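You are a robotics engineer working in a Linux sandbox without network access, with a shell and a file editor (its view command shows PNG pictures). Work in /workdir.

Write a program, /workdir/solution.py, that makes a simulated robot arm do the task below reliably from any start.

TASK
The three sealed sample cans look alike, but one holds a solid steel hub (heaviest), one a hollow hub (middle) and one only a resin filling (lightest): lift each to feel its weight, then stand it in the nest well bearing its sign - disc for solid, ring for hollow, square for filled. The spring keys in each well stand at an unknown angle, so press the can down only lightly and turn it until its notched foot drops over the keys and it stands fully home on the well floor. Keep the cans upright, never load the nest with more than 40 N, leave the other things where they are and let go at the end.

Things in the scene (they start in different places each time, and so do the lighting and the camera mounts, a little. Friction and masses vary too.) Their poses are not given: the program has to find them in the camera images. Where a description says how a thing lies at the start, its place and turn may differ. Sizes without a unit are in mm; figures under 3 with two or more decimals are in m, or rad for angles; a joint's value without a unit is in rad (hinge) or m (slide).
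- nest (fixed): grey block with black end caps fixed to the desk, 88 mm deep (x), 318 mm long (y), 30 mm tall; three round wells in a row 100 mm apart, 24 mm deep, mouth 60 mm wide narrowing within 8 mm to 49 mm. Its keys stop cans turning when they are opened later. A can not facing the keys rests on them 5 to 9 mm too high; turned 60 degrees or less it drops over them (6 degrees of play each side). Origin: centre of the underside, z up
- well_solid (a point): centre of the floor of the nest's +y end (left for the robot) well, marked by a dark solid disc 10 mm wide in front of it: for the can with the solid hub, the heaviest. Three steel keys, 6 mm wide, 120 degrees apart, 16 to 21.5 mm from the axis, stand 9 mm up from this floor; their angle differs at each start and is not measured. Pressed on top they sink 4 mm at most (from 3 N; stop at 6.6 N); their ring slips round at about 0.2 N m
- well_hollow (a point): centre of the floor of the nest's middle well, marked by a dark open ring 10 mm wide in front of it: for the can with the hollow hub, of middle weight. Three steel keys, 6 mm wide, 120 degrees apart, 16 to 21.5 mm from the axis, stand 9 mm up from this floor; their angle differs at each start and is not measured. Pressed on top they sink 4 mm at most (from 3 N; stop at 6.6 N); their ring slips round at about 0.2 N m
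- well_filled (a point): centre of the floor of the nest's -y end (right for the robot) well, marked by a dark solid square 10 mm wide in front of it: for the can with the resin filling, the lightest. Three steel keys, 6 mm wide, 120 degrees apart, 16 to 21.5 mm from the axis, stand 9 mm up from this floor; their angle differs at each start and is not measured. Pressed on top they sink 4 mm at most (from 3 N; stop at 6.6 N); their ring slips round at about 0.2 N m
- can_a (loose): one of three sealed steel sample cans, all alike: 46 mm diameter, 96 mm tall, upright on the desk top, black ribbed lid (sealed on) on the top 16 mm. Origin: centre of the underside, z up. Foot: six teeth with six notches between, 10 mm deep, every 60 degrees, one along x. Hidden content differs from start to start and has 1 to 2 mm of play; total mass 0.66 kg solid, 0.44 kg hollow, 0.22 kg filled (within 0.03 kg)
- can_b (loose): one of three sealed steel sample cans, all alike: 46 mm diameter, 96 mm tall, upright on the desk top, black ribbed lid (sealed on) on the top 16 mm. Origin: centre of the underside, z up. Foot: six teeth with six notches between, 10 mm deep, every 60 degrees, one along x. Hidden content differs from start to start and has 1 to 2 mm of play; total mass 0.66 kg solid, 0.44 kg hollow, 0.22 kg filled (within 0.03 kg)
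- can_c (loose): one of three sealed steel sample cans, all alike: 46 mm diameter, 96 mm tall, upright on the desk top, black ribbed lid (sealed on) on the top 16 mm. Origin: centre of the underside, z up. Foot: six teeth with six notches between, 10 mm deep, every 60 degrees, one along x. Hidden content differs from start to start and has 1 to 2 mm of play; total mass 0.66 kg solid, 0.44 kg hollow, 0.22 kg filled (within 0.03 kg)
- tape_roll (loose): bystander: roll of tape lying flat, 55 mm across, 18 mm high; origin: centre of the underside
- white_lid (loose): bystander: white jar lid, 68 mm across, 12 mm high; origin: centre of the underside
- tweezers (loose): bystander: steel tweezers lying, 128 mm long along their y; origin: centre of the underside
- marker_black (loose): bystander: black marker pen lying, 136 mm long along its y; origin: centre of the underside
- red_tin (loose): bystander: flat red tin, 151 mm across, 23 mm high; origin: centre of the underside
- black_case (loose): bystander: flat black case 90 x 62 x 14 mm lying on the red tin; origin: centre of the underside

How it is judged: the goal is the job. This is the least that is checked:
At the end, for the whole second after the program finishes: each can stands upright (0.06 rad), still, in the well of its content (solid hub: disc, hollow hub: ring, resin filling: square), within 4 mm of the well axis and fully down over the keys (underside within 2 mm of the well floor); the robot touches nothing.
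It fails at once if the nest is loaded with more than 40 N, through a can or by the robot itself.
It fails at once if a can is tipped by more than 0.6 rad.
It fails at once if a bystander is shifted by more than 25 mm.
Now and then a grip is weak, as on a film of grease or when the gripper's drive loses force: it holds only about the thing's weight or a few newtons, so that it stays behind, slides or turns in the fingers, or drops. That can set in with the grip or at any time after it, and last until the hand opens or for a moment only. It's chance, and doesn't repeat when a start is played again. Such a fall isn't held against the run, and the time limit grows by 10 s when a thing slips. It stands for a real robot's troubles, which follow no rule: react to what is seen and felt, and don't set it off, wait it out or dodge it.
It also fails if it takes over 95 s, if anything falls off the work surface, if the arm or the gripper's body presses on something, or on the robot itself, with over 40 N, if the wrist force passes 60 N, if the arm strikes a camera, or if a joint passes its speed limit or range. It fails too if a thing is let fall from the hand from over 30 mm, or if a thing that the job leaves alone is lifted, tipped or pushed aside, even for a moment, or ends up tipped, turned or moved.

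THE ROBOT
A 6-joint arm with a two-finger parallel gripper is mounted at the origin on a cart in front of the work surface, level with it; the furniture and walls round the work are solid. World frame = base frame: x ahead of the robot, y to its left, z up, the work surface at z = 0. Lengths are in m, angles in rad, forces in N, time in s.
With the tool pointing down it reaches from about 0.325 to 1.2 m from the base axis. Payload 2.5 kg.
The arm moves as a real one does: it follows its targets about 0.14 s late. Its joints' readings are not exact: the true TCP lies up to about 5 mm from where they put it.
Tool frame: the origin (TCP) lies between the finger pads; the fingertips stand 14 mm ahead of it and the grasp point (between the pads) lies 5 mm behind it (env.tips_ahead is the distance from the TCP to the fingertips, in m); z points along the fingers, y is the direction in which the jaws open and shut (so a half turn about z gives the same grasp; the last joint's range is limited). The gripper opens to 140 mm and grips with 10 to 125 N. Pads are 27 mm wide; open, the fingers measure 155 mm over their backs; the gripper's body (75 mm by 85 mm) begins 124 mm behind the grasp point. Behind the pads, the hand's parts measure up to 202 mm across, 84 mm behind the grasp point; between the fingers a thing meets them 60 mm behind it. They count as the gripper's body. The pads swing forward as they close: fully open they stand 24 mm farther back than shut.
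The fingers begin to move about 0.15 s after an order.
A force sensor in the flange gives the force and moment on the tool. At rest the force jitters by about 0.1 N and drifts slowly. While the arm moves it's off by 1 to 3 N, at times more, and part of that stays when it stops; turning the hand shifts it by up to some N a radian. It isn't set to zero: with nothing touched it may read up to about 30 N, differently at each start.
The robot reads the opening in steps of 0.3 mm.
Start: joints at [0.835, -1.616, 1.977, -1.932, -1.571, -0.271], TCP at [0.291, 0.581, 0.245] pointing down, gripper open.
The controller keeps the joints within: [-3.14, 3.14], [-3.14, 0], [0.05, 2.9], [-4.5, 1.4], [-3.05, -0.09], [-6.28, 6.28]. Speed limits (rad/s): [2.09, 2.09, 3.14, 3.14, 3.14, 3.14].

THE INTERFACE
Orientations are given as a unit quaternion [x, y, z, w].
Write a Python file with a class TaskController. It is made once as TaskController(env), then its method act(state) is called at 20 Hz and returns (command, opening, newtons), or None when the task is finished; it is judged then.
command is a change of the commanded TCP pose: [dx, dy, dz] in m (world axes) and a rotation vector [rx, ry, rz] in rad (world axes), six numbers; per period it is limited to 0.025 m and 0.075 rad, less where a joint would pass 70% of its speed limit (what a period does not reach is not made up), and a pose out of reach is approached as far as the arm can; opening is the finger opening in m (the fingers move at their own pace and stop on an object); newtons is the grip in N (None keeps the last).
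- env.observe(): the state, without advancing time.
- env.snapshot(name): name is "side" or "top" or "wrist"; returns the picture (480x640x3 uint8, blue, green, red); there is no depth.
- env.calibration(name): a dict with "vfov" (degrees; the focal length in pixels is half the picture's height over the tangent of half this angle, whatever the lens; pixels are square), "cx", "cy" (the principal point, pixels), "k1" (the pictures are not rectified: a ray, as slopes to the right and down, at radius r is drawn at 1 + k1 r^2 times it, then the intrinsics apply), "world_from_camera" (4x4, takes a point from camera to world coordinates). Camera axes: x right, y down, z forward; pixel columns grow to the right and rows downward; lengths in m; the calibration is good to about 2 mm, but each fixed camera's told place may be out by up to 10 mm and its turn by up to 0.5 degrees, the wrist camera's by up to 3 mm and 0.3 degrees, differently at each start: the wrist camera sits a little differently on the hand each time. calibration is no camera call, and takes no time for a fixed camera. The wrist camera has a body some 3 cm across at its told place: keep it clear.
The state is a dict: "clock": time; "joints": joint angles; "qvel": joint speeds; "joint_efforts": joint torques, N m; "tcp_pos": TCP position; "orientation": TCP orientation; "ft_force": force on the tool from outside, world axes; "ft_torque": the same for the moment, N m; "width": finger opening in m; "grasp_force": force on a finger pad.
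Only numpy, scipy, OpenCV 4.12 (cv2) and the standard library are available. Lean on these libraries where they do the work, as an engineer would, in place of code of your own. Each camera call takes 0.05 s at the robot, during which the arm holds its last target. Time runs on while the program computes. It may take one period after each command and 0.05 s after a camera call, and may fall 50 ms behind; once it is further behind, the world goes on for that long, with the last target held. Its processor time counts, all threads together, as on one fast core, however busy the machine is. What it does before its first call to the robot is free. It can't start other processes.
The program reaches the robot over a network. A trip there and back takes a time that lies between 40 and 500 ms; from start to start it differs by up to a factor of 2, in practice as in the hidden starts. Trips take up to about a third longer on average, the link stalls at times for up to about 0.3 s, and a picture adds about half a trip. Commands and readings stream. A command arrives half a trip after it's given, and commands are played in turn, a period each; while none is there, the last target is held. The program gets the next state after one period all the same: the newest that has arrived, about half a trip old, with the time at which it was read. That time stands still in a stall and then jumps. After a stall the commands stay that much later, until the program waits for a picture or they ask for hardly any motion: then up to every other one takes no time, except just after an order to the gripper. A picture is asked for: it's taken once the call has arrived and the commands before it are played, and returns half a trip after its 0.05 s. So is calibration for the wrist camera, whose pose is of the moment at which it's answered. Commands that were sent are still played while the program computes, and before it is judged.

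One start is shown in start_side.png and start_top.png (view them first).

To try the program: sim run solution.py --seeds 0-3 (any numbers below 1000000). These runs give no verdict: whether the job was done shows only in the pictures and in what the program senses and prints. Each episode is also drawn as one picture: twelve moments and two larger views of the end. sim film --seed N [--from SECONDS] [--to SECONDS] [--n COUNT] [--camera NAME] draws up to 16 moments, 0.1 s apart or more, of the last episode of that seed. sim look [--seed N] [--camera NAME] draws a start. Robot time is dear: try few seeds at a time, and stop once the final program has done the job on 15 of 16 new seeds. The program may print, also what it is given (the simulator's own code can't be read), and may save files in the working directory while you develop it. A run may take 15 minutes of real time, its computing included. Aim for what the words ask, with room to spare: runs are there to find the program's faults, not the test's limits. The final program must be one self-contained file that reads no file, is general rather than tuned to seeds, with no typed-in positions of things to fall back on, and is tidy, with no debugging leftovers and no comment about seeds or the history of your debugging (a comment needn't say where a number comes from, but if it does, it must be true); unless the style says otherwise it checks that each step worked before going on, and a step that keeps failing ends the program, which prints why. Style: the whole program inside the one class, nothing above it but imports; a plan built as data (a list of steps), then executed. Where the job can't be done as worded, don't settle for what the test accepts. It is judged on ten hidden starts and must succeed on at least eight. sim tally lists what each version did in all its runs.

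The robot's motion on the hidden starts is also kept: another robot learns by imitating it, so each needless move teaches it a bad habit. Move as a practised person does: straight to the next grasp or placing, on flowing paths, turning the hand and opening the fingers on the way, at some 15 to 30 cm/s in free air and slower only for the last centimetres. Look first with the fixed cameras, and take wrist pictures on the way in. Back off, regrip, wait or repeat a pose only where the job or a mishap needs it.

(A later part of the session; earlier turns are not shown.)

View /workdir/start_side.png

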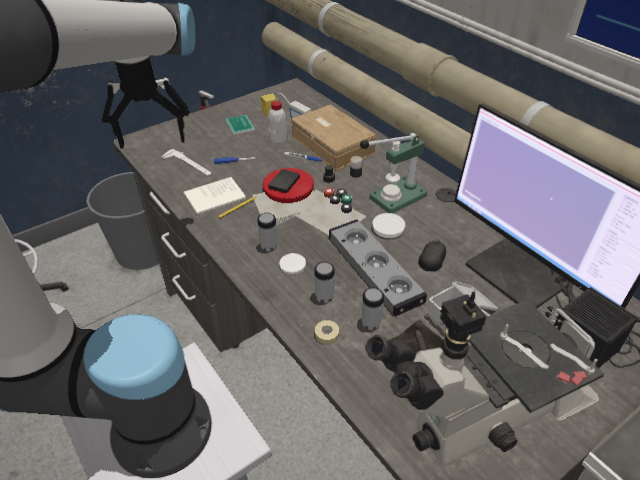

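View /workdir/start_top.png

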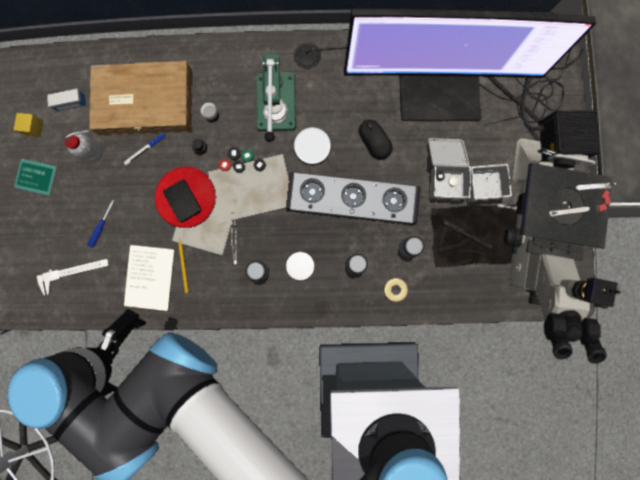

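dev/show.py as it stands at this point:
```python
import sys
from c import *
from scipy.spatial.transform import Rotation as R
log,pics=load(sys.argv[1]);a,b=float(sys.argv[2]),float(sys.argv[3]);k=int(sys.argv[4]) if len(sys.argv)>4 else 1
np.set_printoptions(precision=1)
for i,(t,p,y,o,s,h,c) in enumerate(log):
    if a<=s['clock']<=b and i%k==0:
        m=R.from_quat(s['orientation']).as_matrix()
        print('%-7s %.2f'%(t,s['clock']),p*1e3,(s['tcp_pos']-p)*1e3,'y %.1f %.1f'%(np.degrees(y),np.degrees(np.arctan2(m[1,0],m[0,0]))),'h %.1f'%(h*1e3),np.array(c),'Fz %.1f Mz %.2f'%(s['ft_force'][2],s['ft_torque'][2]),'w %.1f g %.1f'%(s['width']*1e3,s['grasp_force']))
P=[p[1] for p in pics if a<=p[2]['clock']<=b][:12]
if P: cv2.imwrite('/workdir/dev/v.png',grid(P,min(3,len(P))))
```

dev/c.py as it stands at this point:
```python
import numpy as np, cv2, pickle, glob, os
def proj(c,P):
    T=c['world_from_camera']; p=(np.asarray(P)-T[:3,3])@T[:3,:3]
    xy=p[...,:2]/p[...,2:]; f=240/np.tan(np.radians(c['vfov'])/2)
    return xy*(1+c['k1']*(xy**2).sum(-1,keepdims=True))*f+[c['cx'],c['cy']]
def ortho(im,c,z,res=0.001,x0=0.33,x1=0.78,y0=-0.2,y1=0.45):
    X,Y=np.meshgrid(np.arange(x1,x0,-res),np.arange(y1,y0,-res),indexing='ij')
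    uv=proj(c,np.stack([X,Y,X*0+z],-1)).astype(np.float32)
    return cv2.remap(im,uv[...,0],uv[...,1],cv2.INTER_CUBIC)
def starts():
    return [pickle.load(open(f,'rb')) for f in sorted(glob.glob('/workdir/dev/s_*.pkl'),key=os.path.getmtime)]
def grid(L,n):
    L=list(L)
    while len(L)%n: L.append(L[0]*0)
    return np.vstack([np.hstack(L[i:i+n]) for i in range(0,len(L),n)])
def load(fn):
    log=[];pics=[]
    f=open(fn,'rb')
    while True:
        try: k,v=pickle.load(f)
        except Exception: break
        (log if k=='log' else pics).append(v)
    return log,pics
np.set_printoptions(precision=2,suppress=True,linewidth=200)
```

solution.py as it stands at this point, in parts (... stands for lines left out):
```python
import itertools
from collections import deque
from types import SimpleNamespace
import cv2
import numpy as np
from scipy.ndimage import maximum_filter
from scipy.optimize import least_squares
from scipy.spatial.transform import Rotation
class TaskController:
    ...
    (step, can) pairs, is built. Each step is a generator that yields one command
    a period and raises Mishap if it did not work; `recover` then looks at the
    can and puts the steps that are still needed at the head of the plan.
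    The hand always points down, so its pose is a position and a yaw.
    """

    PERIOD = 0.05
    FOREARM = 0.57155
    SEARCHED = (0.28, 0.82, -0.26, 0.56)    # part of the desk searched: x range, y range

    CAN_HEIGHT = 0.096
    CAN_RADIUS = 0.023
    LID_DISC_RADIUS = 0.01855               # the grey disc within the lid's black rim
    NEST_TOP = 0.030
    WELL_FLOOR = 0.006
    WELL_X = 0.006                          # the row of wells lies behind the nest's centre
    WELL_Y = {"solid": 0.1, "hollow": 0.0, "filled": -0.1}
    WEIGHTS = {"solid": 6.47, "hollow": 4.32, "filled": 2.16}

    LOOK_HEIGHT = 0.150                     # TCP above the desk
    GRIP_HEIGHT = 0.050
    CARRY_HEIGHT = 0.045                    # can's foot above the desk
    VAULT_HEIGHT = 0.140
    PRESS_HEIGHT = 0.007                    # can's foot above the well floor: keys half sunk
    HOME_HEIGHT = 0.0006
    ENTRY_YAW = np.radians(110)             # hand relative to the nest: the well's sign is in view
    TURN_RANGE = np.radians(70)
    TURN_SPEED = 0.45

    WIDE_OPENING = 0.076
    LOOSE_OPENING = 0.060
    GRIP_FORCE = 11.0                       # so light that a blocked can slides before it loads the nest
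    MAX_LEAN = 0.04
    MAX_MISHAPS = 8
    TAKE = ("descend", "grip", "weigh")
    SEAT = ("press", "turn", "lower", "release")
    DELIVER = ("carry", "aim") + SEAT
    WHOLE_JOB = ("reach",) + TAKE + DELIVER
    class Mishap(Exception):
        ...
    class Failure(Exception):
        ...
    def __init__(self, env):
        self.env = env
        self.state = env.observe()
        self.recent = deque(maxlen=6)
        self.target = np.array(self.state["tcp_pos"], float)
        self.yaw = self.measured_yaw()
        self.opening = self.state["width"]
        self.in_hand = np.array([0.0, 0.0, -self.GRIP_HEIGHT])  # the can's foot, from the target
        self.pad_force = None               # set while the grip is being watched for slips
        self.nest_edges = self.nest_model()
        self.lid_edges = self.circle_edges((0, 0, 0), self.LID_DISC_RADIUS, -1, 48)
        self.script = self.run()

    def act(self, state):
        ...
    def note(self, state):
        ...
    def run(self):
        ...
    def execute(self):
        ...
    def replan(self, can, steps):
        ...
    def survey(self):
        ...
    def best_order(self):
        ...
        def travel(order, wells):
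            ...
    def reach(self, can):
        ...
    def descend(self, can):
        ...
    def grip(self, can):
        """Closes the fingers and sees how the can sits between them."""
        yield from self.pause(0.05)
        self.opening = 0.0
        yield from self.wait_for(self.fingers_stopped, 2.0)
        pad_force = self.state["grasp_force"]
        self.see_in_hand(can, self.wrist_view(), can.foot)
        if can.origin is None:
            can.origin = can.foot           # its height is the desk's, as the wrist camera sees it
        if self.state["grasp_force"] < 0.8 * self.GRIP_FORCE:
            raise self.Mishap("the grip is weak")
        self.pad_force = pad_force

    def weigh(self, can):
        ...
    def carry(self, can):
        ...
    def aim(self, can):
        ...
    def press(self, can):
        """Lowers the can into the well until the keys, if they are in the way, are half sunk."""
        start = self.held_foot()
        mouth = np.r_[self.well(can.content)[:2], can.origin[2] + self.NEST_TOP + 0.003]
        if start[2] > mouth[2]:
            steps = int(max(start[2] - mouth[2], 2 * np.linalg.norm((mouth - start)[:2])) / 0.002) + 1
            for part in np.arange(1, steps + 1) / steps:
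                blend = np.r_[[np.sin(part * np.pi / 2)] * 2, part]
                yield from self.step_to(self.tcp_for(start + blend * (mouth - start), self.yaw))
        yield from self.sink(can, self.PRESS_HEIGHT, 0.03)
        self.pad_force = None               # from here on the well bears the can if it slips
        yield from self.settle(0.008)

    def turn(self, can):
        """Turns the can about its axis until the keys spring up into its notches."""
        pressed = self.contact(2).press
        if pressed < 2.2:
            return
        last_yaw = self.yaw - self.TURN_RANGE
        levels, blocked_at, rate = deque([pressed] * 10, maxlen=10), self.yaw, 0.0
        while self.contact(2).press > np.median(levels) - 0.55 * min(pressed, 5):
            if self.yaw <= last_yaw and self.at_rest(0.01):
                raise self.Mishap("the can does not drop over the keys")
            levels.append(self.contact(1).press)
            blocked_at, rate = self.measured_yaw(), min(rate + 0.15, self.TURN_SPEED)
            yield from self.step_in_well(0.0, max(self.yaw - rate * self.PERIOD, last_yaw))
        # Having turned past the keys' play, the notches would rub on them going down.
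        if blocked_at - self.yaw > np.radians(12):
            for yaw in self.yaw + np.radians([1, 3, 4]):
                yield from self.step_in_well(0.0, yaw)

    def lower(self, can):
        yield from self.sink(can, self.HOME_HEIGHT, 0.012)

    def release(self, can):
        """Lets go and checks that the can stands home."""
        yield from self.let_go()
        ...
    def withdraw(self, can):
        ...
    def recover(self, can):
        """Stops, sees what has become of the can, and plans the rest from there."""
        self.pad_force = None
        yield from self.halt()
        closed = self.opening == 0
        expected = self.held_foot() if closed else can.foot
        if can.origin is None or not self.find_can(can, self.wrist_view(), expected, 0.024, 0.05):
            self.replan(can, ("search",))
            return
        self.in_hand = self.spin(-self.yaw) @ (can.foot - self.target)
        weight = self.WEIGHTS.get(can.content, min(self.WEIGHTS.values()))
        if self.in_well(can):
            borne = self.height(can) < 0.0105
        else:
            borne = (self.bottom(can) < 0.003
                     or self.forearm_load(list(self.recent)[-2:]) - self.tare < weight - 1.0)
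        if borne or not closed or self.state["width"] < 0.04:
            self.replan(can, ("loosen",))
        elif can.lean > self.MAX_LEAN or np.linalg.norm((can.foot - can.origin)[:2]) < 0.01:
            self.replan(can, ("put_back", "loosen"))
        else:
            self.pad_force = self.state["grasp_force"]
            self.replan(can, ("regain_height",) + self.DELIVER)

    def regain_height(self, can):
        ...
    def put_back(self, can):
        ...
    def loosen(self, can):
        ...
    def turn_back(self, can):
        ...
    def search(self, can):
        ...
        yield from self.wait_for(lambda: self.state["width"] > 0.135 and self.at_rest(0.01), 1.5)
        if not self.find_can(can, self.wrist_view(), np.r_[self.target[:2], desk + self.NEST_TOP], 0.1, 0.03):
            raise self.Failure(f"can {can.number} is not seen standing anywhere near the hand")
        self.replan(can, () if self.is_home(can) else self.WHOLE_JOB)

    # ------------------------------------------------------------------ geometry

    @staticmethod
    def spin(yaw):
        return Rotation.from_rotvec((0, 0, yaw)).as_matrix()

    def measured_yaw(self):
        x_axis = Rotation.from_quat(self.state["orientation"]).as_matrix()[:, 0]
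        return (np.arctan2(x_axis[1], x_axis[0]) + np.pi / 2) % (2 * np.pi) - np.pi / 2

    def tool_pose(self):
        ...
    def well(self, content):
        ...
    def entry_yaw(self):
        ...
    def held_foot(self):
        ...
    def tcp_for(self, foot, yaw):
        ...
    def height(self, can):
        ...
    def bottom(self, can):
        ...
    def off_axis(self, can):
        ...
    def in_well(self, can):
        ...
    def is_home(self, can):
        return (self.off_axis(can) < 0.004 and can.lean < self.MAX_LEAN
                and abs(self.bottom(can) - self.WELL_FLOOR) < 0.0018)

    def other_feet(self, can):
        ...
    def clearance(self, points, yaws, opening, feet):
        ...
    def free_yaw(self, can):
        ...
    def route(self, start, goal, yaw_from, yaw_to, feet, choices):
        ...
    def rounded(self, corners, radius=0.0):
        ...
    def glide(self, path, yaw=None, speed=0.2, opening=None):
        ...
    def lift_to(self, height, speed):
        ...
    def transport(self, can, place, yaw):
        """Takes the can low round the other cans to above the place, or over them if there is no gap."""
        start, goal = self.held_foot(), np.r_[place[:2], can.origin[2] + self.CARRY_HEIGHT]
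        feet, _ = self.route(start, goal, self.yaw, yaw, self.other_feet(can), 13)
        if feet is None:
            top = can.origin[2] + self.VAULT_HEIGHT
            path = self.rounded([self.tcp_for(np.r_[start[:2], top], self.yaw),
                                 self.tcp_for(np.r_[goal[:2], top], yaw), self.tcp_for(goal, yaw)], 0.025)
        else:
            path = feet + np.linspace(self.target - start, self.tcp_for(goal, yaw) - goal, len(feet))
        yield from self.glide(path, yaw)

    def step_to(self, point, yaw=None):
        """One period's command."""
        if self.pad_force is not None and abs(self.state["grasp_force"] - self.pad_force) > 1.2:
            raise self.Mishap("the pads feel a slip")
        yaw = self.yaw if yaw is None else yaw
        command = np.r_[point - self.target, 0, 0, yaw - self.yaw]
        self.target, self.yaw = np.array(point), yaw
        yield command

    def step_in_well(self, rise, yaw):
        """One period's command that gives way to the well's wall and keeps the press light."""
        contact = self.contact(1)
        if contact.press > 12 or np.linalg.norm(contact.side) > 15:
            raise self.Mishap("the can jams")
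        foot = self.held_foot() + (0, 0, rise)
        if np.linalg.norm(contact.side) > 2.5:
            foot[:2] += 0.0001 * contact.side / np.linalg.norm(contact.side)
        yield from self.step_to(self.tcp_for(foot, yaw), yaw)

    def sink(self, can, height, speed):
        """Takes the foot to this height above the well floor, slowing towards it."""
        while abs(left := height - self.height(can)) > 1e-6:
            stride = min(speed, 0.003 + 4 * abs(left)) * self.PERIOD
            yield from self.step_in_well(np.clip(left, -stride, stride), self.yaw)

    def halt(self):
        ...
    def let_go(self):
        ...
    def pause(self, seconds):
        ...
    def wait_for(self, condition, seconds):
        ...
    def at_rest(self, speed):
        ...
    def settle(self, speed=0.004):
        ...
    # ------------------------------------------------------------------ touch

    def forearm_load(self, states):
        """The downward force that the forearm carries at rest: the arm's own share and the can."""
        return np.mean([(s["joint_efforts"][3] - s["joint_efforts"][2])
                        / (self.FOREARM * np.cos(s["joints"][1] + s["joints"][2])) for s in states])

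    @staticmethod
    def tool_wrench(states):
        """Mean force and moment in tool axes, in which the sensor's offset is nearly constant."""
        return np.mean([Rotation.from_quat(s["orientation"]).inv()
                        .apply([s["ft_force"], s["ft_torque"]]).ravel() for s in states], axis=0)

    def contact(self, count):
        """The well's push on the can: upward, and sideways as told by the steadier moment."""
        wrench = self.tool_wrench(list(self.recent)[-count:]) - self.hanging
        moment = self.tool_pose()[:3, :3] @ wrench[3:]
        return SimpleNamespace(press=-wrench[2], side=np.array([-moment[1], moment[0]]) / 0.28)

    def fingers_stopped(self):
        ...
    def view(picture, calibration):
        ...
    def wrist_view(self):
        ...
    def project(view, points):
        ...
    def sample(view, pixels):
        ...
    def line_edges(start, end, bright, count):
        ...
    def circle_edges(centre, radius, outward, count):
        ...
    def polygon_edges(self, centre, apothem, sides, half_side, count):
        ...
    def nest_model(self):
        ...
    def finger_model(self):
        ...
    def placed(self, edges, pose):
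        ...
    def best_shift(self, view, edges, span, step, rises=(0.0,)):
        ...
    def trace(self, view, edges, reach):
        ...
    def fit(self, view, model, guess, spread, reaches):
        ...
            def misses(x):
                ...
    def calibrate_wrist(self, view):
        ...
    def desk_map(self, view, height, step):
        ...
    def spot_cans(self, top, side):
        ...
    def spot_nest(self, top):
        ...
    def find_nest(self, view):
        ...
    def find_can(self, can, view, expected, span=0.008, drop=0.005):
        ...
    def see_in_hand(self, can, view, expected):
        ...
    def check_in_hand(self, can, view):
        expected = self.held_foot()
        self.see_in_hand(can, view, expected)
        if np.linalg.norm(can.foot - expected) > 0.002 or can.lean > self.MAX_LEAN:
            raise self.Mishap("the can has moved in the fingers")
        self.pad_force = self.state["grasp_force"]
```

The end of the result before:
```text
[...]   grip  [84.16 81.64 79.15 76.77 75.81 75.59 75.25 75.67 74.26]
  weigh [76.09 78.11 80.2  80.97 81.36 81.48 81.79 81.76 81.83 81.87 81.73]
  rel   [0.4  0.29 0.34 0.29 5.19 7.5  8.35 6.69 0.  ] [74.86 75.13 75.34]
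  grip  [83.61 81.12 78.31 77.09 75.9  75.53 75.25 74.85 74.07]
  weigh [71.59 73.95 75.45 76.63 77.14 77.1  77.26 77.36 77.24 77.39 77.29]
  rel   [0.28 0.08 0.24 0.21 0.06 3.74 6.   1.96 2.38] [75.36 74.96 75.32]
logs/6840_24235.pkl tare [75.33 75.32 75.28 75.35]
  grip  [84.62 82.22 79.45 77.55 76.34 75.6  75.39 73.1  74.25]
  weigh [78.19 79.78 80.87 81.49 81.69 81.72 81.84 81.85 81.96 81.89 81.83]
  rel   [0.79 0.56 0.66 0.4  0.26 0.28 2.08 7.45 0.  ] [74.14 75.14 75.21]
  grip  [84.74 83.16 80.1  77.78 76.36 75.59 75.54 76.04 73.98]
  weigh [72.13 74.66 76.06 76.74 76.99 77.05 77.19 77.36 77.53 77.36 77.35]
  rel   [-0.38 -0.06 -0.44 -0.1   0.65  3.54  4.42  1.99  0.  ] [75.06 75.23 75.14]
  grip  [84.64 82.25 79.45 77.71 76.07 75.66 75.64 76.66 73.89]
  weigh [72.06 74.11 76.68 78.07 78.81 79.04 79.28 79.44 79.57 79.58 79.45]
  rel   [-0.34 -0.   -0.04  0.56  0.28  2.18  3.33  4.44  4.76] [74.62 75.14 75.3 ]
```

```bash
cd /workdir/dev; for f in logs/1566_24300.pkl logs/232_24235.pkl; do python3 show.py $f 0 50 | grep -E "^(press|turn|lower|release)" | sed 's/ \[.*\] y/ y/' | awk '{if($1!="press"||$7<9)print}' > /tmp/o; if [ $f = logs/1566_24300.pkl ]; then awk '$2>15&&$2<22' /tmp/o; else awk '$2<13' /tmp/o; fi; echo; done; python3 show.py logs/1031_24235.pkl 19.2 20.7 | sed 's/ \[.*\] y/ y/';python3 show.py logs/1031_24235.pkl 3.8 5.4 | sed 's/ \[.*\] y/ y/'
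```

```text
press   17.99 y 102.8 102.8 h 8.6 [ 1.1 -0.1  0.1] Fz -0.9 Mz 0.05 w 45.6 g 11.3
press   18.04 y 102.8 102.8 h 8.2 [ 1.  -0.1  0.1] Fz -0.9 Mz 0.04 w 45.6 g 11.3
press   18.09 y 102.8 102.8 h 7.8 [ 0.5 -0.   0.1] Fz -1.4 Mz 0.05 w 45.6 g 11.3
press   18.14 y 102.8 102.8 h 7.5 [ 0.1 -0.   0.1] Fz -1.8 Mz 0.03 w 45.6 g 11.3
press   18.19 y 102.8 102.8 h 7.2 [ 2.9 -0.6  0.1] Fz 1.0 Mz 0.05 w 45.6 g 11.4
press   18.24 y 102.8 102.8 h 7.0 [ 4.  -1.5 -0. ] Fz 2.0 Mz 0.04 w 45.6 g 11.4
press   18.29 y 102.8 102.8 h 7.0 [ 3.8 -1.7 -0. ] Fz 1.9 Mz 0.04 w 45.6 g 11.4
turn    18.34 y 102.4 102.8 h 7.0 [ 4.9 -1.9 -0. ] Fz 3.0 Mz 0.05 w 45.6 g 11.4
turn    18.39 y 101.5 102.8 h 7.0 [ 5.  -1.9 -0.1] Fz 3.1 Mz 0.04 w 45.6 g 11.4
turn    18.44 y 100.2 102.8 h 7.0 [ 5.  -2.1 -0.1] Fz 3.1 Mz 0.04 w 45.6 g 11.4
turn    18.49 y 98.9 102.7 h 7.0 [ 4.9 -2.1 -0. ] Fz 3.0 Mz 0.06 w 45.6 g 11.4
turn    18.54 y 97.6 102.4 h 7.0 [ 5.3 -1.6  0.1] Fz 3.4 Mz 0.10 w 45.6 g 11.4
turn    18.59 y 96.3 101.8 h 7.0 [ 4.8 -1.1  0.1] Fz 2.9 Mz 0.10 w 45.6 g 11.5
turn    18.64 y 95.0 100.9 h 7.0 [ 4.6 -0.7  0.2] Fz 2.7 Mz 0.09 w 45.6 g 11.5
turn    18.69 y 93.8 99.8 h 7.0 [ 5.  -0.4  0.3] Fz 3.1 Mz 0.09 w 45.6 g 11.5
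turn    18.74 y 92.5 98.6 h 7.0 [ 4.6 -0.2  0.2] Fz 2.7 Mz 0.10 w 45.6 g 11.5
turn    18.78 y 91.2 97.6 h 7.0 [4.7 0.  0.2] Fz 2.8 Mz 0.08 w 45.6 g 11.5
turn    18.84 y 89.9 96.2 h 7.0 [5.3 0.2 0.3] Fz 3.4 Mz 0.08 w 45.6 g 11.5
turn    18.88 y 88.6 95.1 h 7.0 [5.2 0.3 0.3] Fz 3.3 Mz 0.08 w 45.6 g 11.5
turn    18.94 y 87.3 93.6 h 7.0 [5.  0.4 0.3] Fz 3.1 Mz 0.08 w 45.6 g 11.5
turn    18.99 y 86.0 92.3 h 7.0 [3.9 0.5 0.2] Fz 2.0 Mz 0.08 w 45.6 g 11.5
turn    19.04 y 84.7 91.0 h 7.0 [ 4.   0.5 -0. ] Fz 2.1 Mz 0.07 w 45.6 g 11.5
turn    19.09 y 83.4 89.7 h 7.0 [ 3.8  0.8 -0.3] Fz 1.9 Mz 0.04 w 45.6 g 11.5
turn    19.14 y 82.2 88.4 h 7.0 [ 3.7  1.2 -0.6] Fz 1.8 Mz 0.04 w 45.6 g 11.5
turn    19.19 y 80.9 87.2 h 7.0 [ 3.2  1.5 -0.8] Fz 1.3 Mz 0.05 w 45.6 g 11.5
turn    19.24 y 79.6 85.9 h 7.0 [ 4.6  1.9 -0.9] Fz 2.7 Mz 0.04 w 45.6 g 11.5
turn    19.29 y 78.3 84.6 h 7.0 [ 3.7  2.2 -1.1] Fz 1.8 Mz 0.05 w 45.6 g 11.5
turn    19.34 y 77.0 83.3 h 7.0 [ 4.5  2.4 -1.1] Fz 2.6 Mz 0.05 w 45.6 g 11.5
turn    19.39 y 75.7 82.0 h 7.0 [ 3.8  1.9 -1.1] Fz 1.9 Mz 0.08 w 45.6 g 11.5
turn    19.44 y 74.4 80.7 h 7.0 [ 0.  -0.3  0.4] Fz -1.9 Mz 0.02 w 45.6 g 11.3
lower   19.49 y 74.4 79.4 h 6.4 [ 0.3 -1.   0.2] Fz -1.6 Mz 0.05 w 45.6 g 11.3
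lower   19.54 y 74.4 78.1 h 5.8 [ 1.2 -1.7  0.4] Fz -0.8 Mz 0.12 w 45.6 g 11.3
lower   19.58 y 74.4 77.1 h 5.2 [ 2.3 -2.2  0.6] Fz 0.4 Mz 0.23 w 45.6 g 11.4
lower   19.64 y 74.4 75.8 h 4.6 [ 3.2 -2.8  0.7] Fz 1.2 Mz 0.22 w 45.6 g 11.4
lower   19.69 y 74.4 75.2 h 4.0 [ 3.5 -2.9  0.7] Fz 1.6 Mz 0.21 w 45.6 g 11.4
lower   19.74 y 74.4 74.8 h 3.4 [ 3.4 -3.   0.8] Fz 1.5 Mz 0.20 w 45.6 g 11.4
lower   19.79 y 74.4 74.6 h 2.8 [ 3.9 -2.9  0.7] Fz 2.0 Mz 0.22 w 45.6 g 11.4
lower   19.84 y 74.4 74.5 h 2.2 [ 4.1 -2.8  0.8] Fz 2.2 Mz 0.21 w 45.6 g 11.5
lower   19.89 y 74.4 74.5 h 1.7 [ 4.8 -2.7  0.6] Fz 2.9 Mz 0.22 w 45.6 g 11.5
lower   19.94 y 74.4 74.5 h 1.4 [-1.9 -1.6  1.4] Fz -3.8 Mz 0.15 w 45.6 g 11.6
lower   19.99 y 74.4 74.4 h 1.1 [ 3.2 -1.7  1. ] Fz 1.3 Mz 0.22 w 45.6 g 11.8
lower   20.04 y 74.4 74.4 h 0.8 [ 3.3 -1.6  1. ] Fz 1.4 Mz 0.22 w 45.6 g 11.8
lower   20.09 y 74.4 74.4 h 0.6 [ 4.  -1.5  0.9] Fz 2.1 Mz 0.21 w 45.6 g 11.9
lower   20.14 y 74.4 74.4 h 0.6 [ 4.4 -1.5  0.9] Fz 2.4 Mz 0.20 w 45.6 g 11.9
release 20.19 y 74.4 74.4 h 0.6 [ 4.6 -1.5  0.9] Fz 2.6 Mz 0.21 w 45.6 g 11.9
release 20.24 y 74.4 74.4 h 0.6 [ 4.7 -1.7  0.9] Fz 2.8 Mz 0.21 w 45.6 g 11.9
release 20.29 y 74.4 74.4 h 0.6 [ 4.7 -1.8  0.9] Fz 2.8 Mz 0.21 w 45.6 g 11.9
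release 20.34 y 74.4 74.4 h 0.6 [ 4.8 -1.8  0.9] Fz 2.9 Mz 0.20 w 45.6 g 11.9
release 20.39 y 74.4 74.4 h 0.6 [ 4.8 -1.9  0.9] Fz 2.9 Mz 0.21 w 45.6 g 11.9
release 20.44 y 74.4 74.4 h 0.6 [2.6 0.3 0. ] Fz 0.7 Mz 0.01 w 53.5 g 0.0

press   8.52 y 99.6 99.6 h 8.6 [ 0.1 -0.   0. ] Fz -14.4 Mz -0.02 w 45.6 g 11.5
press   8.57 y 99.6 99.6 h 8.2 [-0.8 -0.1  0. ] Fz -15.2 Mz -0.02 w 45.6 g 11.5
press   8.62 y 99.6 99.6 h 7.8 [-0.1 -0.   0.1] Fz -14.5 Mz -0.03 w 45.6 g 11.5
press   8.68 y 99.6 99.6 h 7.5 [ 0.1 -0.1  0. ] Fz -14.3 Mz -0.02 w 45.6 g 11.5
press   8.72 y 99.6 99.6 h 7.2 [-0.4 -0.   0. ] Fz -14.9 Mz -0.02 w 45.6 g 11.5
press   8.78 y 99.6 99.6 h 7.0 [ 3.  -1.5 -0.1] Fz -11.5 Mz -0.02 w 45.6 g 11.7
press   8.82 y 99.6 99.6 h 7.0 [ 3.4 -1.8 -0.1] Fz -11.1 Mz -0.02 w 45.6 g 11.7
press   8.88 y 99.6 99.6 h 7.0 [ 3.8 -2.  -0.2] Fz -10.6 Mz -0.03 w 45.6 g 11.7
turn    8.93 y 99.2 99.6 h 7.0 [ 4.  -2.2 -0.2] Fz -10.4 Mz -0.02 w 45.6 g 11.7
turn    8.97 y 98.3 99.6 h 7.0 [ 4.1 -2.3 -0.2] Fz -10.4 Mz -0.01 w 45.6 g 11.7
turn    9.02 y 97.0 99.6 h 7.0 [ 4.6 -2.4 -0.2] Fz -9.9 Mz -0.02 w 45.6 g 11.7
turn    9.07 y 95.7 99.6 h 7.0 [ 4.8 -2.4 -0.2] Fz -9.7 Mz -0.02 w 45.6 g 11.7
turn    9.12 y 94.4 99.4 h 7.0 [ 4.6 -2.2 -0.1] Fz -9.9 Mz 0.03 w 45.6 g 11.8
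turn    9.17 y 93.1 99.0 h 7.0 [ 4.6 -1.7 -0.1] Fz -9.9 Mz 0.03 w 45.6 g 11.8
turn    9.22 y 91.9 98.2 h 7.0 [ 3.8 -1.   0.1] Fz -10.6 Mz 0.03 w 45.6 g 11.8
turn    9.28 y 90.6 97.2 h 7.0 [ 4.2 -0.6  0.1] Fz -10.2 Mz 0.03 w 45.6 g 11.8
turn    9.32 y 89.3 96.0 h 7.0 [ 4.7 -0.3  0.1] Fz -9.7 Mz 0.04 w 45.6 g 11.8
turn    9.38 y 88.0 94.8 h 7.0 [ 5.1 -0.1  0.1] Fz -9.3 Mz 0.04 w 45.6 g 11.8
turn    9.42 y 86.7 93.8 h 7.0 [ 4.8 -0.1  0.1] Fz -9.7 Mz 0.04 w 45.6 g 11.8
turn    9.47 y 85.4 92.3 h 7.0 [4.8 0.1 0.1] Fz -9.7 Mz 0.04 w 45.6 g 11.8
turn    9.53 y 84.1 91.0 h 7.0 [4.3 0.1 0.2] Fz -10.2 Mz 0.02 w 45.6 g 11.8
turn    9.57 y 82.8 90.0 h 7.0 [4.9 0.2 0.2] Fz -9.6 Mz 0.04 w 45.6 g 11.8
turn    9.62 y 81.5 88.7 h 7.0 [4.6 0.4 0.3] Fz -9.8 Mz 0.04 w 45.6 g 11.8
turn    9.62 y 80.3 88.7 h 7.0 [4.6 0.4 0.3] Fz -9.8 Mz 0.04 w 45.6 g 11.8
turn    9.62 y 79.0 88.7 h 7.0 [4.6 0.4 0.3] Fz -9.8 Mz 0.04 w 45.6 g 11.8
turn    9.78 y 77.7 84.7 h 7.0 [4.3 1.3 0.5] Fz -10.2 Mz 0.01 w 45.6 g 11.8
turn    9.82 y 76.4 84.0 h 7.0 [3.6 1.7 0.6] Fz -10.8 Mz 0.02 w 45.6 g 11.8
turn    9.88 y 75.1 83.0 h 7.0 [3.4 2.5 0.7] Fz -11.1 Mz 0.03 w 45.6 g 11.8
turn    9.92 y 73.8 82.2 h 7.0 [3.5 3.1 0.6] Fz -11.0 Mz 0.01 w 45.6 g 11.8
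turn    9.96 y 72.5 81.3 h 7.0 [3.6 3.7 0.7] Fz -10.8 Mz 0.03 w 45.6 g 11.8
turn    10.02 y 71.2 80.0 h 7.0 [4.1 3.6 0.6] Fz -10.4 Mz 0.02 w 45.6 g 11.9
turn    10.07 y 69.9 78.7 h 7.0 [ 0.8 -1.   0.7] Fz -13.6 Mz -0.02 w 45.6 g 11.7
lower   10.12 y 69.9 77.3 h 6.4 [-0.4 -0.4 -0.4] Fz -14.9 Mz -0.02 w 45.6 g 11.7
lower   10.17 y 69.9 76.2 h 5.8 [-0.1 -0.1  0.4] Fz -14.5 Mz -0.04 w 45.6 g 11.7
lower   10.22 y 69.9 74.7 h 5.2 [ 0.1 -0.1 -0. ] Fz -14.4 Mz -0.03 w 45.6 g 11.7
lower   10.27 y 69.9 73.6 h 4.6 [-0.3 -0.1  0.1] Fz -14.7 Mz -0.02 w 45.6 g 11.7
lower   10.31 y 69.9 72.6 h 4.0 [-0.1 -1.   0.3] Fz -14.5 Mz -0.03 w 45.6 g 11.7
lower   10.37 y 69.9 71.3 h 3.4 [ 1.3 -2.5  0.6] Fz -13.1 Mz -0.00 w 45.6 g 11.8
lower   10.41 y 69.9 70.8 h 2.8 [ 2.7 -3.1  0.7] Fz -11.7 Mz 0.04 w 45.6 g 11.8
lower   10.47 y 69.9 70.3 h 2.2 [ 2.6 -3.6  0.8] Fz -11.9 Mz 0.08 w 45.6 g 11.8
lower   10.53 y 69.9 70.1 h 1.7 [ 3.2 -3.8  0.8] Fz -11.3 Mz 0.09 w 45.6 g 11.9
lower   10.57 y 69.9 70.0 h 1.4 [ 3.7 -4.   0.9] Fz -10.7 Mz 0.09 w 45.6 g 11.9
lower   10.62 y 69.9 70.0 h 1.1 [ 4.4 -3.9  0.9] Fz -10.1 Mz 0.10 w 45.6 g 11.9
lower   10.67 y 69.9 70.0 h 0.8 [ 4.6 -3.9  0.8] Fz -9.8 Mz 0.11 w 45.6 g 11.9
lower   10.72 y 69.9 70.0 h 0.6 [ 5.  -3.8  0.7] Fz -9.5 Mz 0.12 w 45.6 g 11.9
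lower   10.77 y 69.9 70.0 h 0.6 [ 5.3 -3.5  0.6] Fz -9.2 Mz 0.11 w 45.6 g 12.0
release 10.82 y 69.9 69.9 h 0.6 [ 5.6 -3.3  0.6] Fz -8.9 Mz 0.12 w 45.6 g 12.0
release 10.88 y 69.9 70.0 h 0.6 [ 4.9 -2.9  0.8] Fz -9.6 Mz 0.14 w 45.6 g 11.9
release 10.92 y 69.9 70.0 h 0.6 [ 4.8 -2.4  0.8] Fz -9.7 Mz 0.16 w 45.6 g 11.9
release 10.97 y 69.9 69.9 h 0.6 [ 4.9 -1.9  0.8] Fz -9.5 Mz 0.16 w 45.6 g 11.9
release 11.03 y 69.9 69.9 h 0.6 [ 5.1 -1.4  0.6] Fz -9.4 Mz 0.16 w 45.6 g 11.9
release 11.06 y 69.9 69.9 h 0.6 [ 4.9 -1.3  0.6] Fz -9.5 Mz 0.17 w 45.6 g 11.9
release 11.12 y 69.9 69.9 h 0.6 [ 7.  -0.1  0.1] Fz -7.5 Mz -0.03 w 53.3 g 0.0

weigh   19.36 y 104.3 104.3 h -4.2 [4.3 1.3 0.3] Fz -0.7 Mz 0.19 w 45.6 g 11.6
weigh   19.41 y 104.3 104.3 h -1.0 [4.4 1.3 0.2] Fz -0.6 Mz 0.20 w 45.6 g 11.6
weigh   19.46 y 104.3 104.3 h 4.0 [3.5 1.5 0.2] Fz -1.5 Mz 0.20 w 45.6 g 11.6
weigh   19.51 y 104.3 104.3 h 10.1 [2.7 1.  0.2] Fz -2.3 Mz 0.21 w 45.6 g 11.4
weigh   19.56 y 104.3 104.3 h 16.5 [2.7 1.1 0.1] Fz -2.3 Mz 0.21 w 45.6 g 11.2
weigh   19.61 y 104.3 104.3 h 22.9 [2.  1.3 0.2] Fz -3.0 Mz 0.21 w 45.6 g 11.0
weigh   19.66 y 104.3 104.3 h 29.0 [2.1 1.2 0.2] Fz -2.9 Mz 0.21 w 45.6 g 11.0
weigh   19.70 y 104.3 104.3 h 34.0 [1.9 1.  0.2] Fz -3.1 Mz 0.22 w 45.6 g 11.0
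weigh   19.76 y 104.3 104.3 h 37.2 [ 0.6 -0.1  0. ] Fz -4.4 Mz 0.21 w 45.4 g 12.2
weigh   19.81 y 104.3 104.3 h 38.7 [ 0.9  0.1 -0. ] Fz -4.1 Mz 0.22 w 45.4 g 12.2
weigh   19.86 y 104.3 104.3 h 39.0 [ 1.8  0.1 -0. ] Fz -3.2 Mz 0.20 w 45.4 g 12.2
weigh   19.91 y 104.3 104.3 h 39.0 [ 1.8  0.2 -0.1] Fz -3.2 Mz 0.22 w 45.4 g 12.2
weigh   19.96 y 104.3 104.3 h 39.0 [ 2.   0.1 -0. ] Fz -3.0 Mz 0.21 w 45.4 g 12.2
weigh   20.01 y 104.3 104.3 h 39.0 [ 2.2  0.2 -0.1] Fz -2.8 Mz 0.22 w 45.4 g 12.2
weigh   20.06 y 104.3 104.3 h 39.0 [1.5 0.  0. ] Fz -3.5 Mz 0.19 w 45.4 g 12.2
weigh   20.10 y 104.3 104.3 h 39.0 [1.7 0.  0. ] Fz -3.3 Mz 0.19 w 45.4 g 12.2
weigh   20.16 y 104.3 104.3 h 39.0 [1.5 0.1 0.1] Fz -3.5 Mz 0.19 w 45.4 g 12.2
weigh   20.22 y 104.3 104.3 h 39.0 [1.6 0.  0.1] Fz -3.4 Mz 0.19 w 45.4 g 12.2
weigh   20.25 y 104.3 104.3 h 39.0 [1.7 0.1 0. ] Fz -3.3 Mz 0.20 w 45.4 g 12.2
weigh   20.31 y 104.3 104.3 h 39.0 [1.5 0.  0.1] Fz -3.5 Mz 0.19 w 45.4 g 12.2
weigh   20.36 y 104.3 104.3 h 39.0 [1.6 0.1 0. ] Fz -3.4 Mz 0.19 w 45.4 g 12.2
weigh   20.40 y 104.3 104.3 h 39.0 [1.6 0.  0. ] Fz -3.4 Mz 0.20 w 45.4 g 12.2
recover 20.45 y 104.3 104.3 h 26.0 [1.5 0.  0. ] Fz -3.4 Mz 0.19 w 45.4 g 12.2
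recover 20.67 y 104.3 104.3 h 25.9 [ 1.2  0.1 -0. ] Fz -3.8 Mz 0.21 w 45.4 g 12.2
grip    3.83 y 104.3 104.3 h 0.0 [0 0 0] Fz -1.2 Mz 0.21 w 45.6 g 11.2
weigh   3.88 y 104.3 104.3 h 0.0 [0 0 0] Fz -0.5 Mz 0.21 w 45.6 g 11.2
weigh   4.14 y 104.3 104.3 h 0.0 [0 0 0] Fz -1.1 Mz 0.21 w 45.6 g 11.2
weigh   4.19 y 104.3 104.3 h 0.0 [0 0 0] Fz -0.8 Mz 0.20 w 45.6 g 11.2
weigh   4.24 y 104.3 104.3 h 0.0 [0 0 0] Fz -2.0 Mz 0.21 w 45.6 g 11.1
weigh   4.29 y 104.3 104.3 h 0.0 [0 0 0] Fz -2.5 Mz 0.20 w 45.6 g 11.1
weigh   4.35 y 104.3 104.3 h 0.0 [0 0 0] Fz -2.4 Mz 0.20 w 45.6 g 11.0
weigh   4.39 y 104.3 104.3 h 0.0 [0 0 0] Fz -2.4 Mz 0.21 w 45.6 g 11.0
weigh   4.44 y 104.3 104.3 h 0.0 [0 0 0] Fz -2.8 Mz 0.20 w 45.6 g 11.0
weigh   4.49 y 104.3 104.3 h 0.0 [0 0 0] Fz -2.5 Mz 0.20 w 45.4 g 11.0
weigh   4.55 y 104.3 104.3 h 0.0 [0 0 0] Fz -2.7 Mz 0.22 w 45.4 g 11.0
weigh   4.59 y 104.3 104.3 h 0.0 [0 0 0] Fz -2.5 Mz 0.24 w 45.4 g 11.0
weigh   4.63 y 104.3 104.3 h 0.0 [0 0 0] Fz -2.5 Mz 0.22 w 45.4 g 11.0
weigh   4.69 y 104.3 104.3 h 0.0 [0 0 0] Fz -1.9 Mz 0.21 w 45.4 g 11.0
weigh   4.74 y 104.3 104.3 h 0.0 [0 0 0] Fz -1.1 Mz 0.21 w 45.1 g 11.0
weigh   4.79 y 104.3 104.3 h 0.0 [0 0 0] Fz -2.0 Mz 0.22 w 45.1 g 11.0
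weigh   4.84 y 104.3 104.3 h 0.0 [0 0 0] Fz -1.8 Mz 0.20 w 45.1 g 11.0
weigh   4.89 y 104.3 104.3 h 0.0 [0 0 0] Fz -2.7 Mz 0.19 w 45.1 g 11.0
weigh   4.94 y 104.3 104.3 h 0.0 [0 0 0] Fz -2.3 Mz 0.19 w 45.1 g 11.0
weigh   4.99 y 104.3 104.3 h 0.0 [0 0 0] Fz -2.5 Mz 0.19 w 45.1 g 11.0
weigh   5.04 y 104.3 104.3 h 0.0 [0 0 0] Fz -2.5 Mz 0.19 w 45.1 g 11.0
weigh   5.09 y 104.3 104.3 h 0.0 [0 0 0] Fz -2.2 Mz 0.19 w 45.1 g 11.0
weigh   5.14 y 104.3 104.3 h 0.0 [0 0 0] Fz -2.3 Mz 0.18 w 45.1 g 11.0
weigh   5.20 y 104.3 104.3 h 0.0 [0 0 0] Fz -2.3 Mz 0.19 w 45.1 g 11.0
recover 5.24 y 104.3 104.3 h 0.0 [0 0 0] Fz -2.2 Mz 0.19 w 45.1 g 11.0
```

```bash
cd /workdir/dev; cat > t3.py <<'E'
from c import *
import sys,itertools
sys.path.insert(0,'/workdir')
from solution import TaskController as T
for fn in sys.argv[1:]:
    log,pics=load(fn);out=[]
    for k,g in itertools.groupby(log,key=lambda l:l[0]):
        g=list(g)
        if k=='press':g=[l for l in g if l[5]>.008]
        if k in('weigh','carry','press') and len(g)>4:
            G=np.array([l[4]['grasp_force'] for l in g]);W=np.array([T.tool_wrench([l[4]]) for l in g]);W-=W[0]
            out.append('%s g%.2f %+.2f %+.2f w%d up%.1f lat%.1f M%.2f'%(k[0],G[0],(G-G[0]).min(),(G-G[0]).max(),len({round(l[4]['width'],4) for l in g}),(-W[:,2]).max(),np.linalg.norm(W[:,:2],axis=1).max(),np.linalg.norm(W[:,3:5],axis=1).max()))
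            if k=='press':print(' | '.join(out));out=[]
E
python3 t3.py logs/*_242*.pkl logs/*_243*.pkl
```

```text
w g11.21 -0.25 +0.00 w3 up-0.0 lat1.7 M0.30 | w g12.40 -0.36 +0.04 w1 up1.2 lat1.4 M0.31 | c g12.06 -0.01 +0.00 w1 up1.8 lat1.7 M0.28 | p g12.05 -0.00 +0.00 w1 up0.6 lat0.9 M0.06
w g11.89 -0.92 +0.32 w2 up-0.0 lat1.1 M0.30 | w g12.50 -0.41 +0.00 w1 up1.6 lat2.4 M0.53 | c g12.10 -0.01 +0.01 w1 up1.6 lat1.8 M0.21 | p g12.10 -0.00 +0.00 w1 up0.7 lat0.9 M0.05
w g11.55 -0.07 +0.00 w1 up0.2 lat2.7 M0.55 | c g11.51 -0.02 +0.04 w1 up0.7 lat2.2 M0.34 | p g11.52 -0.00 +0.00 w1 up1.0 lat1.2 M0.09
w g11.02 -0.07 +0.52 w1 up-0.0 lat2.3 M0.60 | c g11.53 -0.01 +0.00 w1 up0.5 lat1.9 M0.34 | p g11.53 -0.00 +0.00 w1 up0.9 lat2.0 M0.04
w g11.64 -0.08 +0.00 w1 up0.1 lat1.3 M0.12 | c g11.57 -0.01 +0.01 w1 up0.5 lat3.2 M0.40 | p g11.56 -0.00 +0.00 w1 up1.1 lat1.0 M0.03
w g11.19 -0.05 +0.12 w1 up0.4 lat2.1 M0.30 | c g11.30 -0.00 +0.03 w1 up1.5 lat3.4 M0.45 | p g11.32 -0.00 +0.00 w1 up1.0 lat1.0 M0.02
w g11.60 -0.27 +0.00 w1 up0.3 lat1.6 M0.40 | c g11.34 -0.01 +0.00 w1 up1.3 lat2.1 M0.27 | p g11.34 -0.00 +0.00 w1 up0.8 lat0.7 M0.04
w g12.06 -0.16 +0.00 w1 up-0.0 lat1.3 M0.21 | c g11.91 -0.01 +0.01 w1 up1.1 lat2.6 M0.33 | p g11.91 -0.00 +0.00 w1 up0.3 lat1.0 M0.05
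w g11.79 -0.32 +0.00 w1 up0.2 lat1.3 M0.44 | c g11.51 -0.02 +0.02 w1 up1.2 lat1.7 M0.29 | p g11.50 -0.00 +0.00 w1 up0.9 lat1.0 M0.05
w g11.03 -0.07 +0.29 w1 up0.3 lat0.9 M0.19 | c g11.32 -0.01 +0.00 w1 up1.3 lat2.3 M0.28 | p g11.31 -0.00 +0.00 w1 up0.9 lat1.0 M0.04
w g11.69 -0.28 +0.01 w1 up0.2 lat1.5 M0.35 | c g11.52 -0.02 +0.00 w1 up1.2 lat1.9 M0.37 | p g11.53 -0.01 +0.00 w1 up1.1 lat1.3 M0.02
w g12.10 -0.12 +0.01 w1 up0.1 lat1.2 M0.18 | c g11.99 -0.01 +0.01 w1 up0.5 lat1.8 M0.21 | p g11.99 -0.00 +0.00 w1 up0.4 lat1.3 M0.04
w g11.44 -0.07 +0.11 w1 up0.3 lat2.0 M0.38 | c g11.53 -0.01 +0.02 w1 up0.8 lat2.0 M0.31 | p g11.54 -0.01 +0.00 w1 up0.5 lat1.4 M0.08
w g11.62 -0.11 +0.02 w1 up0.3 lat1.1 M0.26 | c g11.52 -0.00 +0.00 w1 up0.8 lat1.6 M0.32 | p g11.53 -0.00 +0.00 w1 up0.5 lat1.1 M0.03
w g11.44 -0.15 +0.02 w1 up0.4 lat1.5 M0.19 | c g11.31 -0.01 +0.01 w1 up0.4 lat2.0 M0.28 | p g11.32 -0.00 +0.00 w1 up1.1 lat1.1 M0.03
w g11.02 -0.07 +0.46 w1 up0.2 lat2.1 M0.27 | c g11.48 -0.00 +0.01 w1 up0.7 lat2.6 M0.31 | p g11.49 -0.00 +0.00 w1 up1.0 lat1.3 M0.05
w g11.39 -0.10 +0.01 w1 up0.2 lat0.9 M0.18 | c g11.29 -0.00 +0.00 w1 up1.4 lat2.9 M0.24 | p g11.29 -0.00 +0.00 w1 up1.1 lat0.8 M0.03
w g11.76 -0.33 +0.00 w1 up0.4 lat1.3 M0.33 | c g11.44 -0.01 +0.02 w1 up1.2 lat1.7 M0.26 | p g11.45 -0.00 +0.00 w1 up0.7 lat0.8 M0.03
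```

```bash
cd /workdir; python3 - <<'E'
s=open('solution.py').read()
def rep(a,b):
    global s
    assert s.count(a)==1,(s.count(a),a)
    s=s.replace(a,b)
def between(a,b,new):
    global s
    i=s.index(a);j=s.index(b,i);s=s[:i]+new+s[j:]
rep("GRIP_HEIGHT = 0.050","GRIP_HEIGHT = 0.046")
rep("HOME_HEIGHT = 0.0006","HOME_HEIGHT = 0.001")
rep("TURN_SPEED = 0.45","TURN_SPEED = 0.42")
rep('''        pad_force = self.state["grasp_force"]
        self.see_in_hand''','''        self.see_in_hand''')
rep('''            raise self.Mishap("the grip is weak")
        self.pad_force = pad_force
''','''            raise self.Mishap("the grip is weak")
''')
rep('''self.pad_force = None               # set while the grip is being watched for slips''','''self.pad_force = None               # watched while the can hangs free: a slip changes it''')
rep('self.pad_force) > 1.2','self.pad_force) > 0.2')
rep('''        self.pad_force = None               # from here on the well bears the can if it slips
''','')
rep('''            stride = min(speed''','''            if self.height(can) < self.KEY_HEIGHT:
                self.pad_force = None       # the keys change it too
            stride = min(speed''')
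rep("borne = self.height(can) < 0.0105","borne = self.height(can) < self.KEY_HEIGHT")
rep('''    PRESS_HEIGHT = 0.007                    # can's foot above the well floor: keys half sunk
''','''    KEY_HEIGHT = 0.011                      # can's foot above the well floor: just clear of the keys
    PRESS_HEIGHT = 0.0072                   # keys half sunk
''')
between("        levels, blocked_at","    def lower(",'''        levels, rate = deque([pressed] * 10, maxlen=10), 0.0
        while self.contact(2).press > np.median(levels) - 0.55 * min(pressed, 5):
            if self.yaw <= last_yaw and self.at_rest(0.01):
                raise self.Mishap("the can does not drop over the keys")
            levels.append(self.contact(1).press)
            rate = min(rate + 0.15, self.TURN_SPEED)
            yield from self.step_in_well(0.0, max(-rate * self.PERIOD, last_yaw - self.yaw))

''')
rep("if self.yaw <= last_yaw and","if self.yaw < last_yaw + 1e-6 and")
between("    def step_in_well","    def sink(",'''    def step_in_well(self, rise, turn=None):
        """One period's command that gives way to the well's wall and, unless turning, to the keys."""
        contact = self.contact(1)
        side = np.linalg.norm(contact.side)
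        if contact.press > 14 or side > 12:
            raise self.Mishap("the can jams")
        foot = self.held_foot() + (0, 0, rise)
        if side > 3:
            foot[:2] += 0.0001 * contact.side / side
        if turn is None:
            turn = 0.006 * np.sign(contact.twist) if abs(contact.twist) > 0.11 else 0.0
        yield from self.step_to(self.tcp_for(foot, self.yaw + turn), self.yaw + turn)

''')
rep("np.clip(left, -stride, stride), self.yaw)","np.clip(left, -stride, stride))")
rep('''        """The well's push on the can: upward, and sideways as told by the steadier moment."""''','''        """The well's push on the can: upward, about its axis, and sideways as told by the moment."""''')
rep("press=-wrench[2], side=np.array([-moment[1], moment[0]]) / 0.28)","press=-wrench[2], twist=moment[2],\n                               side=np.array([-moment[1], moment[0]]) / self.FLANGE_TO_FOOT)")
rep("    FOREARM = 0.57155\n","    FOREARM = 0.57155\n    FLANGE_TO_FOOT = 0.275\n")
between('''        return np.mean([(s["joint_efforts"][3]''',"    @staticmethod\n    def tool_wrench",'''        slope = np.array([s["joints"][1] + s["joints"][2] for s in states])
        moment = np.array([s["joint_efforts"][3] - s["joint_efforts"][2] for s in states])
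        # The second term evens out the empty arm's slight change with the forearm's slope.
        return np.mean(moment / (self.FOREARM * np.cos(slope)) + 0.45 * np.tan(slope))

''')
rep("abs(self.bottom(can) - self.WELL_FLOOR) < 0.0018)","-0.0015 < self.bottom(can) - self.WELL_FLOOR < 0.0025)")
rep('''        elif can.lean > self.MAX_LEAN or np''','''        elif self.in_well(can) and self.off_axis(can) < 0.002 and can.lean == 0:
            self.replan(can, self.SEAT)
        elif can.lean > self.MAX_LEAN or np''')
rep('''        yield from self.glide(path, yaw)
''','''        yield from self.glide(path, yaw, 0.18)
''')
open('solution.py','w').write(s)
E
cat > dev/inj.txt <<'E'
_L=TaskController
class TaskController(_L):
    n=0; k=0; prev=None; left=0; done=()
    def act(s,st):
        r=super().act(st)
        if r is None: return r
        s.k=s.k+1 if s.cur==s.prev else 0; s.prev=s.cur
        if s.cur!='survey':
            if s.can.number not in s.done:
                step,k,dur=FAULTS[len(s.done)]
                if s.cur==step and s.k==k: s.done+=(s.can.number,); s.left=dur; print('INJECT',step,k,dur,'%.1f'%st['clock'])
        if r[1]>0: s.left=0
        if s.left>0: s.left-=1; return r[0],0.0462,r[2]
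        return r
E
cat > dev/inj.sh <<'E'
cd /workdir; (cat solution.py dev/wrap.txt; echo "FAULTS=$2"; cat dev/inj.txt) > dev/injected.py; sim run dev/injected.py --seeds $1
E
sh dev/inj.sh 8 "[('press',8,1),('turn',3,999),('carry',8,1)]"; sh dev/inj.sh 9 "[('aim',1,999),('carry',17,999),('carry',9,999)]"
```

```text
seed 8: ran (44.34 s, 0.16 s of it while the program computed)
  peaks (forces smoothed over 0.04 s; joint_speed as a share of its limit): {'wrist_N': 7.3, 'joint_speed': 0.44}
  printed:
    log /workdir/dev/logs/225_24471.pkl
    Can 3 weighs 0.200 kg: filled
       nest True [ 1.3  0.9  0.1 -2.2]
    INJECT press 8 1 8.4
    8.6 s, can 3, press: the pads feel a slip
       -> ('press', 'turn') foot [596.7 109.   23.5] bottom 18.9 lean 0.000 [ -0.2   0.2 -56.1] g 13.1
       home True [-0.5 -0.2] 0.6
    Can 1 weighs 0.598 kg: solid
       nest True [-1.2  0.2 -0.3  0.4]
       home True [-0.1 -0.1] 1.5
    Can 2 weighs 0.423 kg: hollow
       nest True [ 0.5  0.1  0.4 -0.6]
    INJECT turn 3 999 32.4
    35.4 s, can 2, turn: the can does not drop over the keys
       -> ('loosen',) foot [584.1 207.9  18.4] bottom 13.9 lean 0.000 [ -0.2  -0.1 -45.8] g 0.0
       home False [ 0.4 -0.5] 8.0
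       -> ('turn_back', 'grip') foot [584.3 207.9  18.4] bottom 14.0 lean 0.000 [ -0.2  -0.1 -45.8] g 0.0
       home True [-0.2 -0.9] 0.8
    Done: all three cans stand home in their wells.
seed 8 drawn, picture: /workdir/pics/film_31_8.png
1 run
seed 9: ran (53.61 s, 0.17 s of it while the program computed)
  peaks (forces smoothed over 0.04 s; joint_speed as a share of its limit): {'wrist_N': 15.11, 'joint_speed': 0.37}
  printed:
    log /workdir/dev/logs/2767_24557.pkl
    Can 3 weighs 0.435 kg: hollow
    INJECT aim 1 999 7.6
    7.8 s, can 3, aim: the pads feel a slip
       -> ('loosen',) foot [642.7 113.2  17.2] bottom 12.0 lean 0.000 [ -0.7   0.  -79.4] g 0.1
       home False [-0.2  0.1] 7.2
       -> ('turn_back', 'grip') foot [642.6 113.   18.4] bottom 13.2 lean 0.000 [ -0.7   0.  -79.4] g 0.0
       home False [-3.1 -1.6] -1.1
    14.6 s, can 3, release: the can does not stand home
       -> ('loosen',) foot [643.4 114.2  11.2] bottom 6.1 lean 0.000 [  1.2   0.5 -46.8] g 0.0
       home True [0.6 1.3] 0.1
       -> () foot [643.4 114.2  11.3] bottom 6.1 lean 0.000 [  1.2   0.5 -46.8] g 0.0
    Can 2 weighs 0.657 kg: solid
    INJECT carry 17 999 21.2
    21.6 s, can 2, carry: the pads feel a slip
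       -> ('loosen',) foot [546.5 152.    7.3] bottom -0.0 lean 0.131 [  1.2 -11.8 -88.4] g 10.4
       -> ('reach', 'descend') foot [548.  151.1   5.9] bottom 0.0 lean 0.067 [  1.2 -11.8 -88.4] g 0.5
       nest True [-0.7  0.6  0.7 -1.2]
       home True [-0.6 -0.8] 1.1
    Can 1 weighs 0.211 kg: filled
    INJECT carry 9 999 39.8
    40.1 s, can 1, carry: the pads feel a slip
       -> ('loosen',) foot [487.7 -50.5   5.5] bottom -0.4 lean 0.066 [ -1.8  -5.7 -90.9] g 3.6
       -> ('descend', 'grip') foot [488.1 -49.8   4.7] bottom 0.3 lean 0.000 [ -1.8  -5.7 -90.9] g 0.0
       nest True [ 1.3 -0.   0.8  0.3]
       home True [-0.5 -0.6] 1.0
    Done: all three cans stand home in their wells.
seed 9 drawn, picture: /workdir/pics/film_32_9.png
1 run
```

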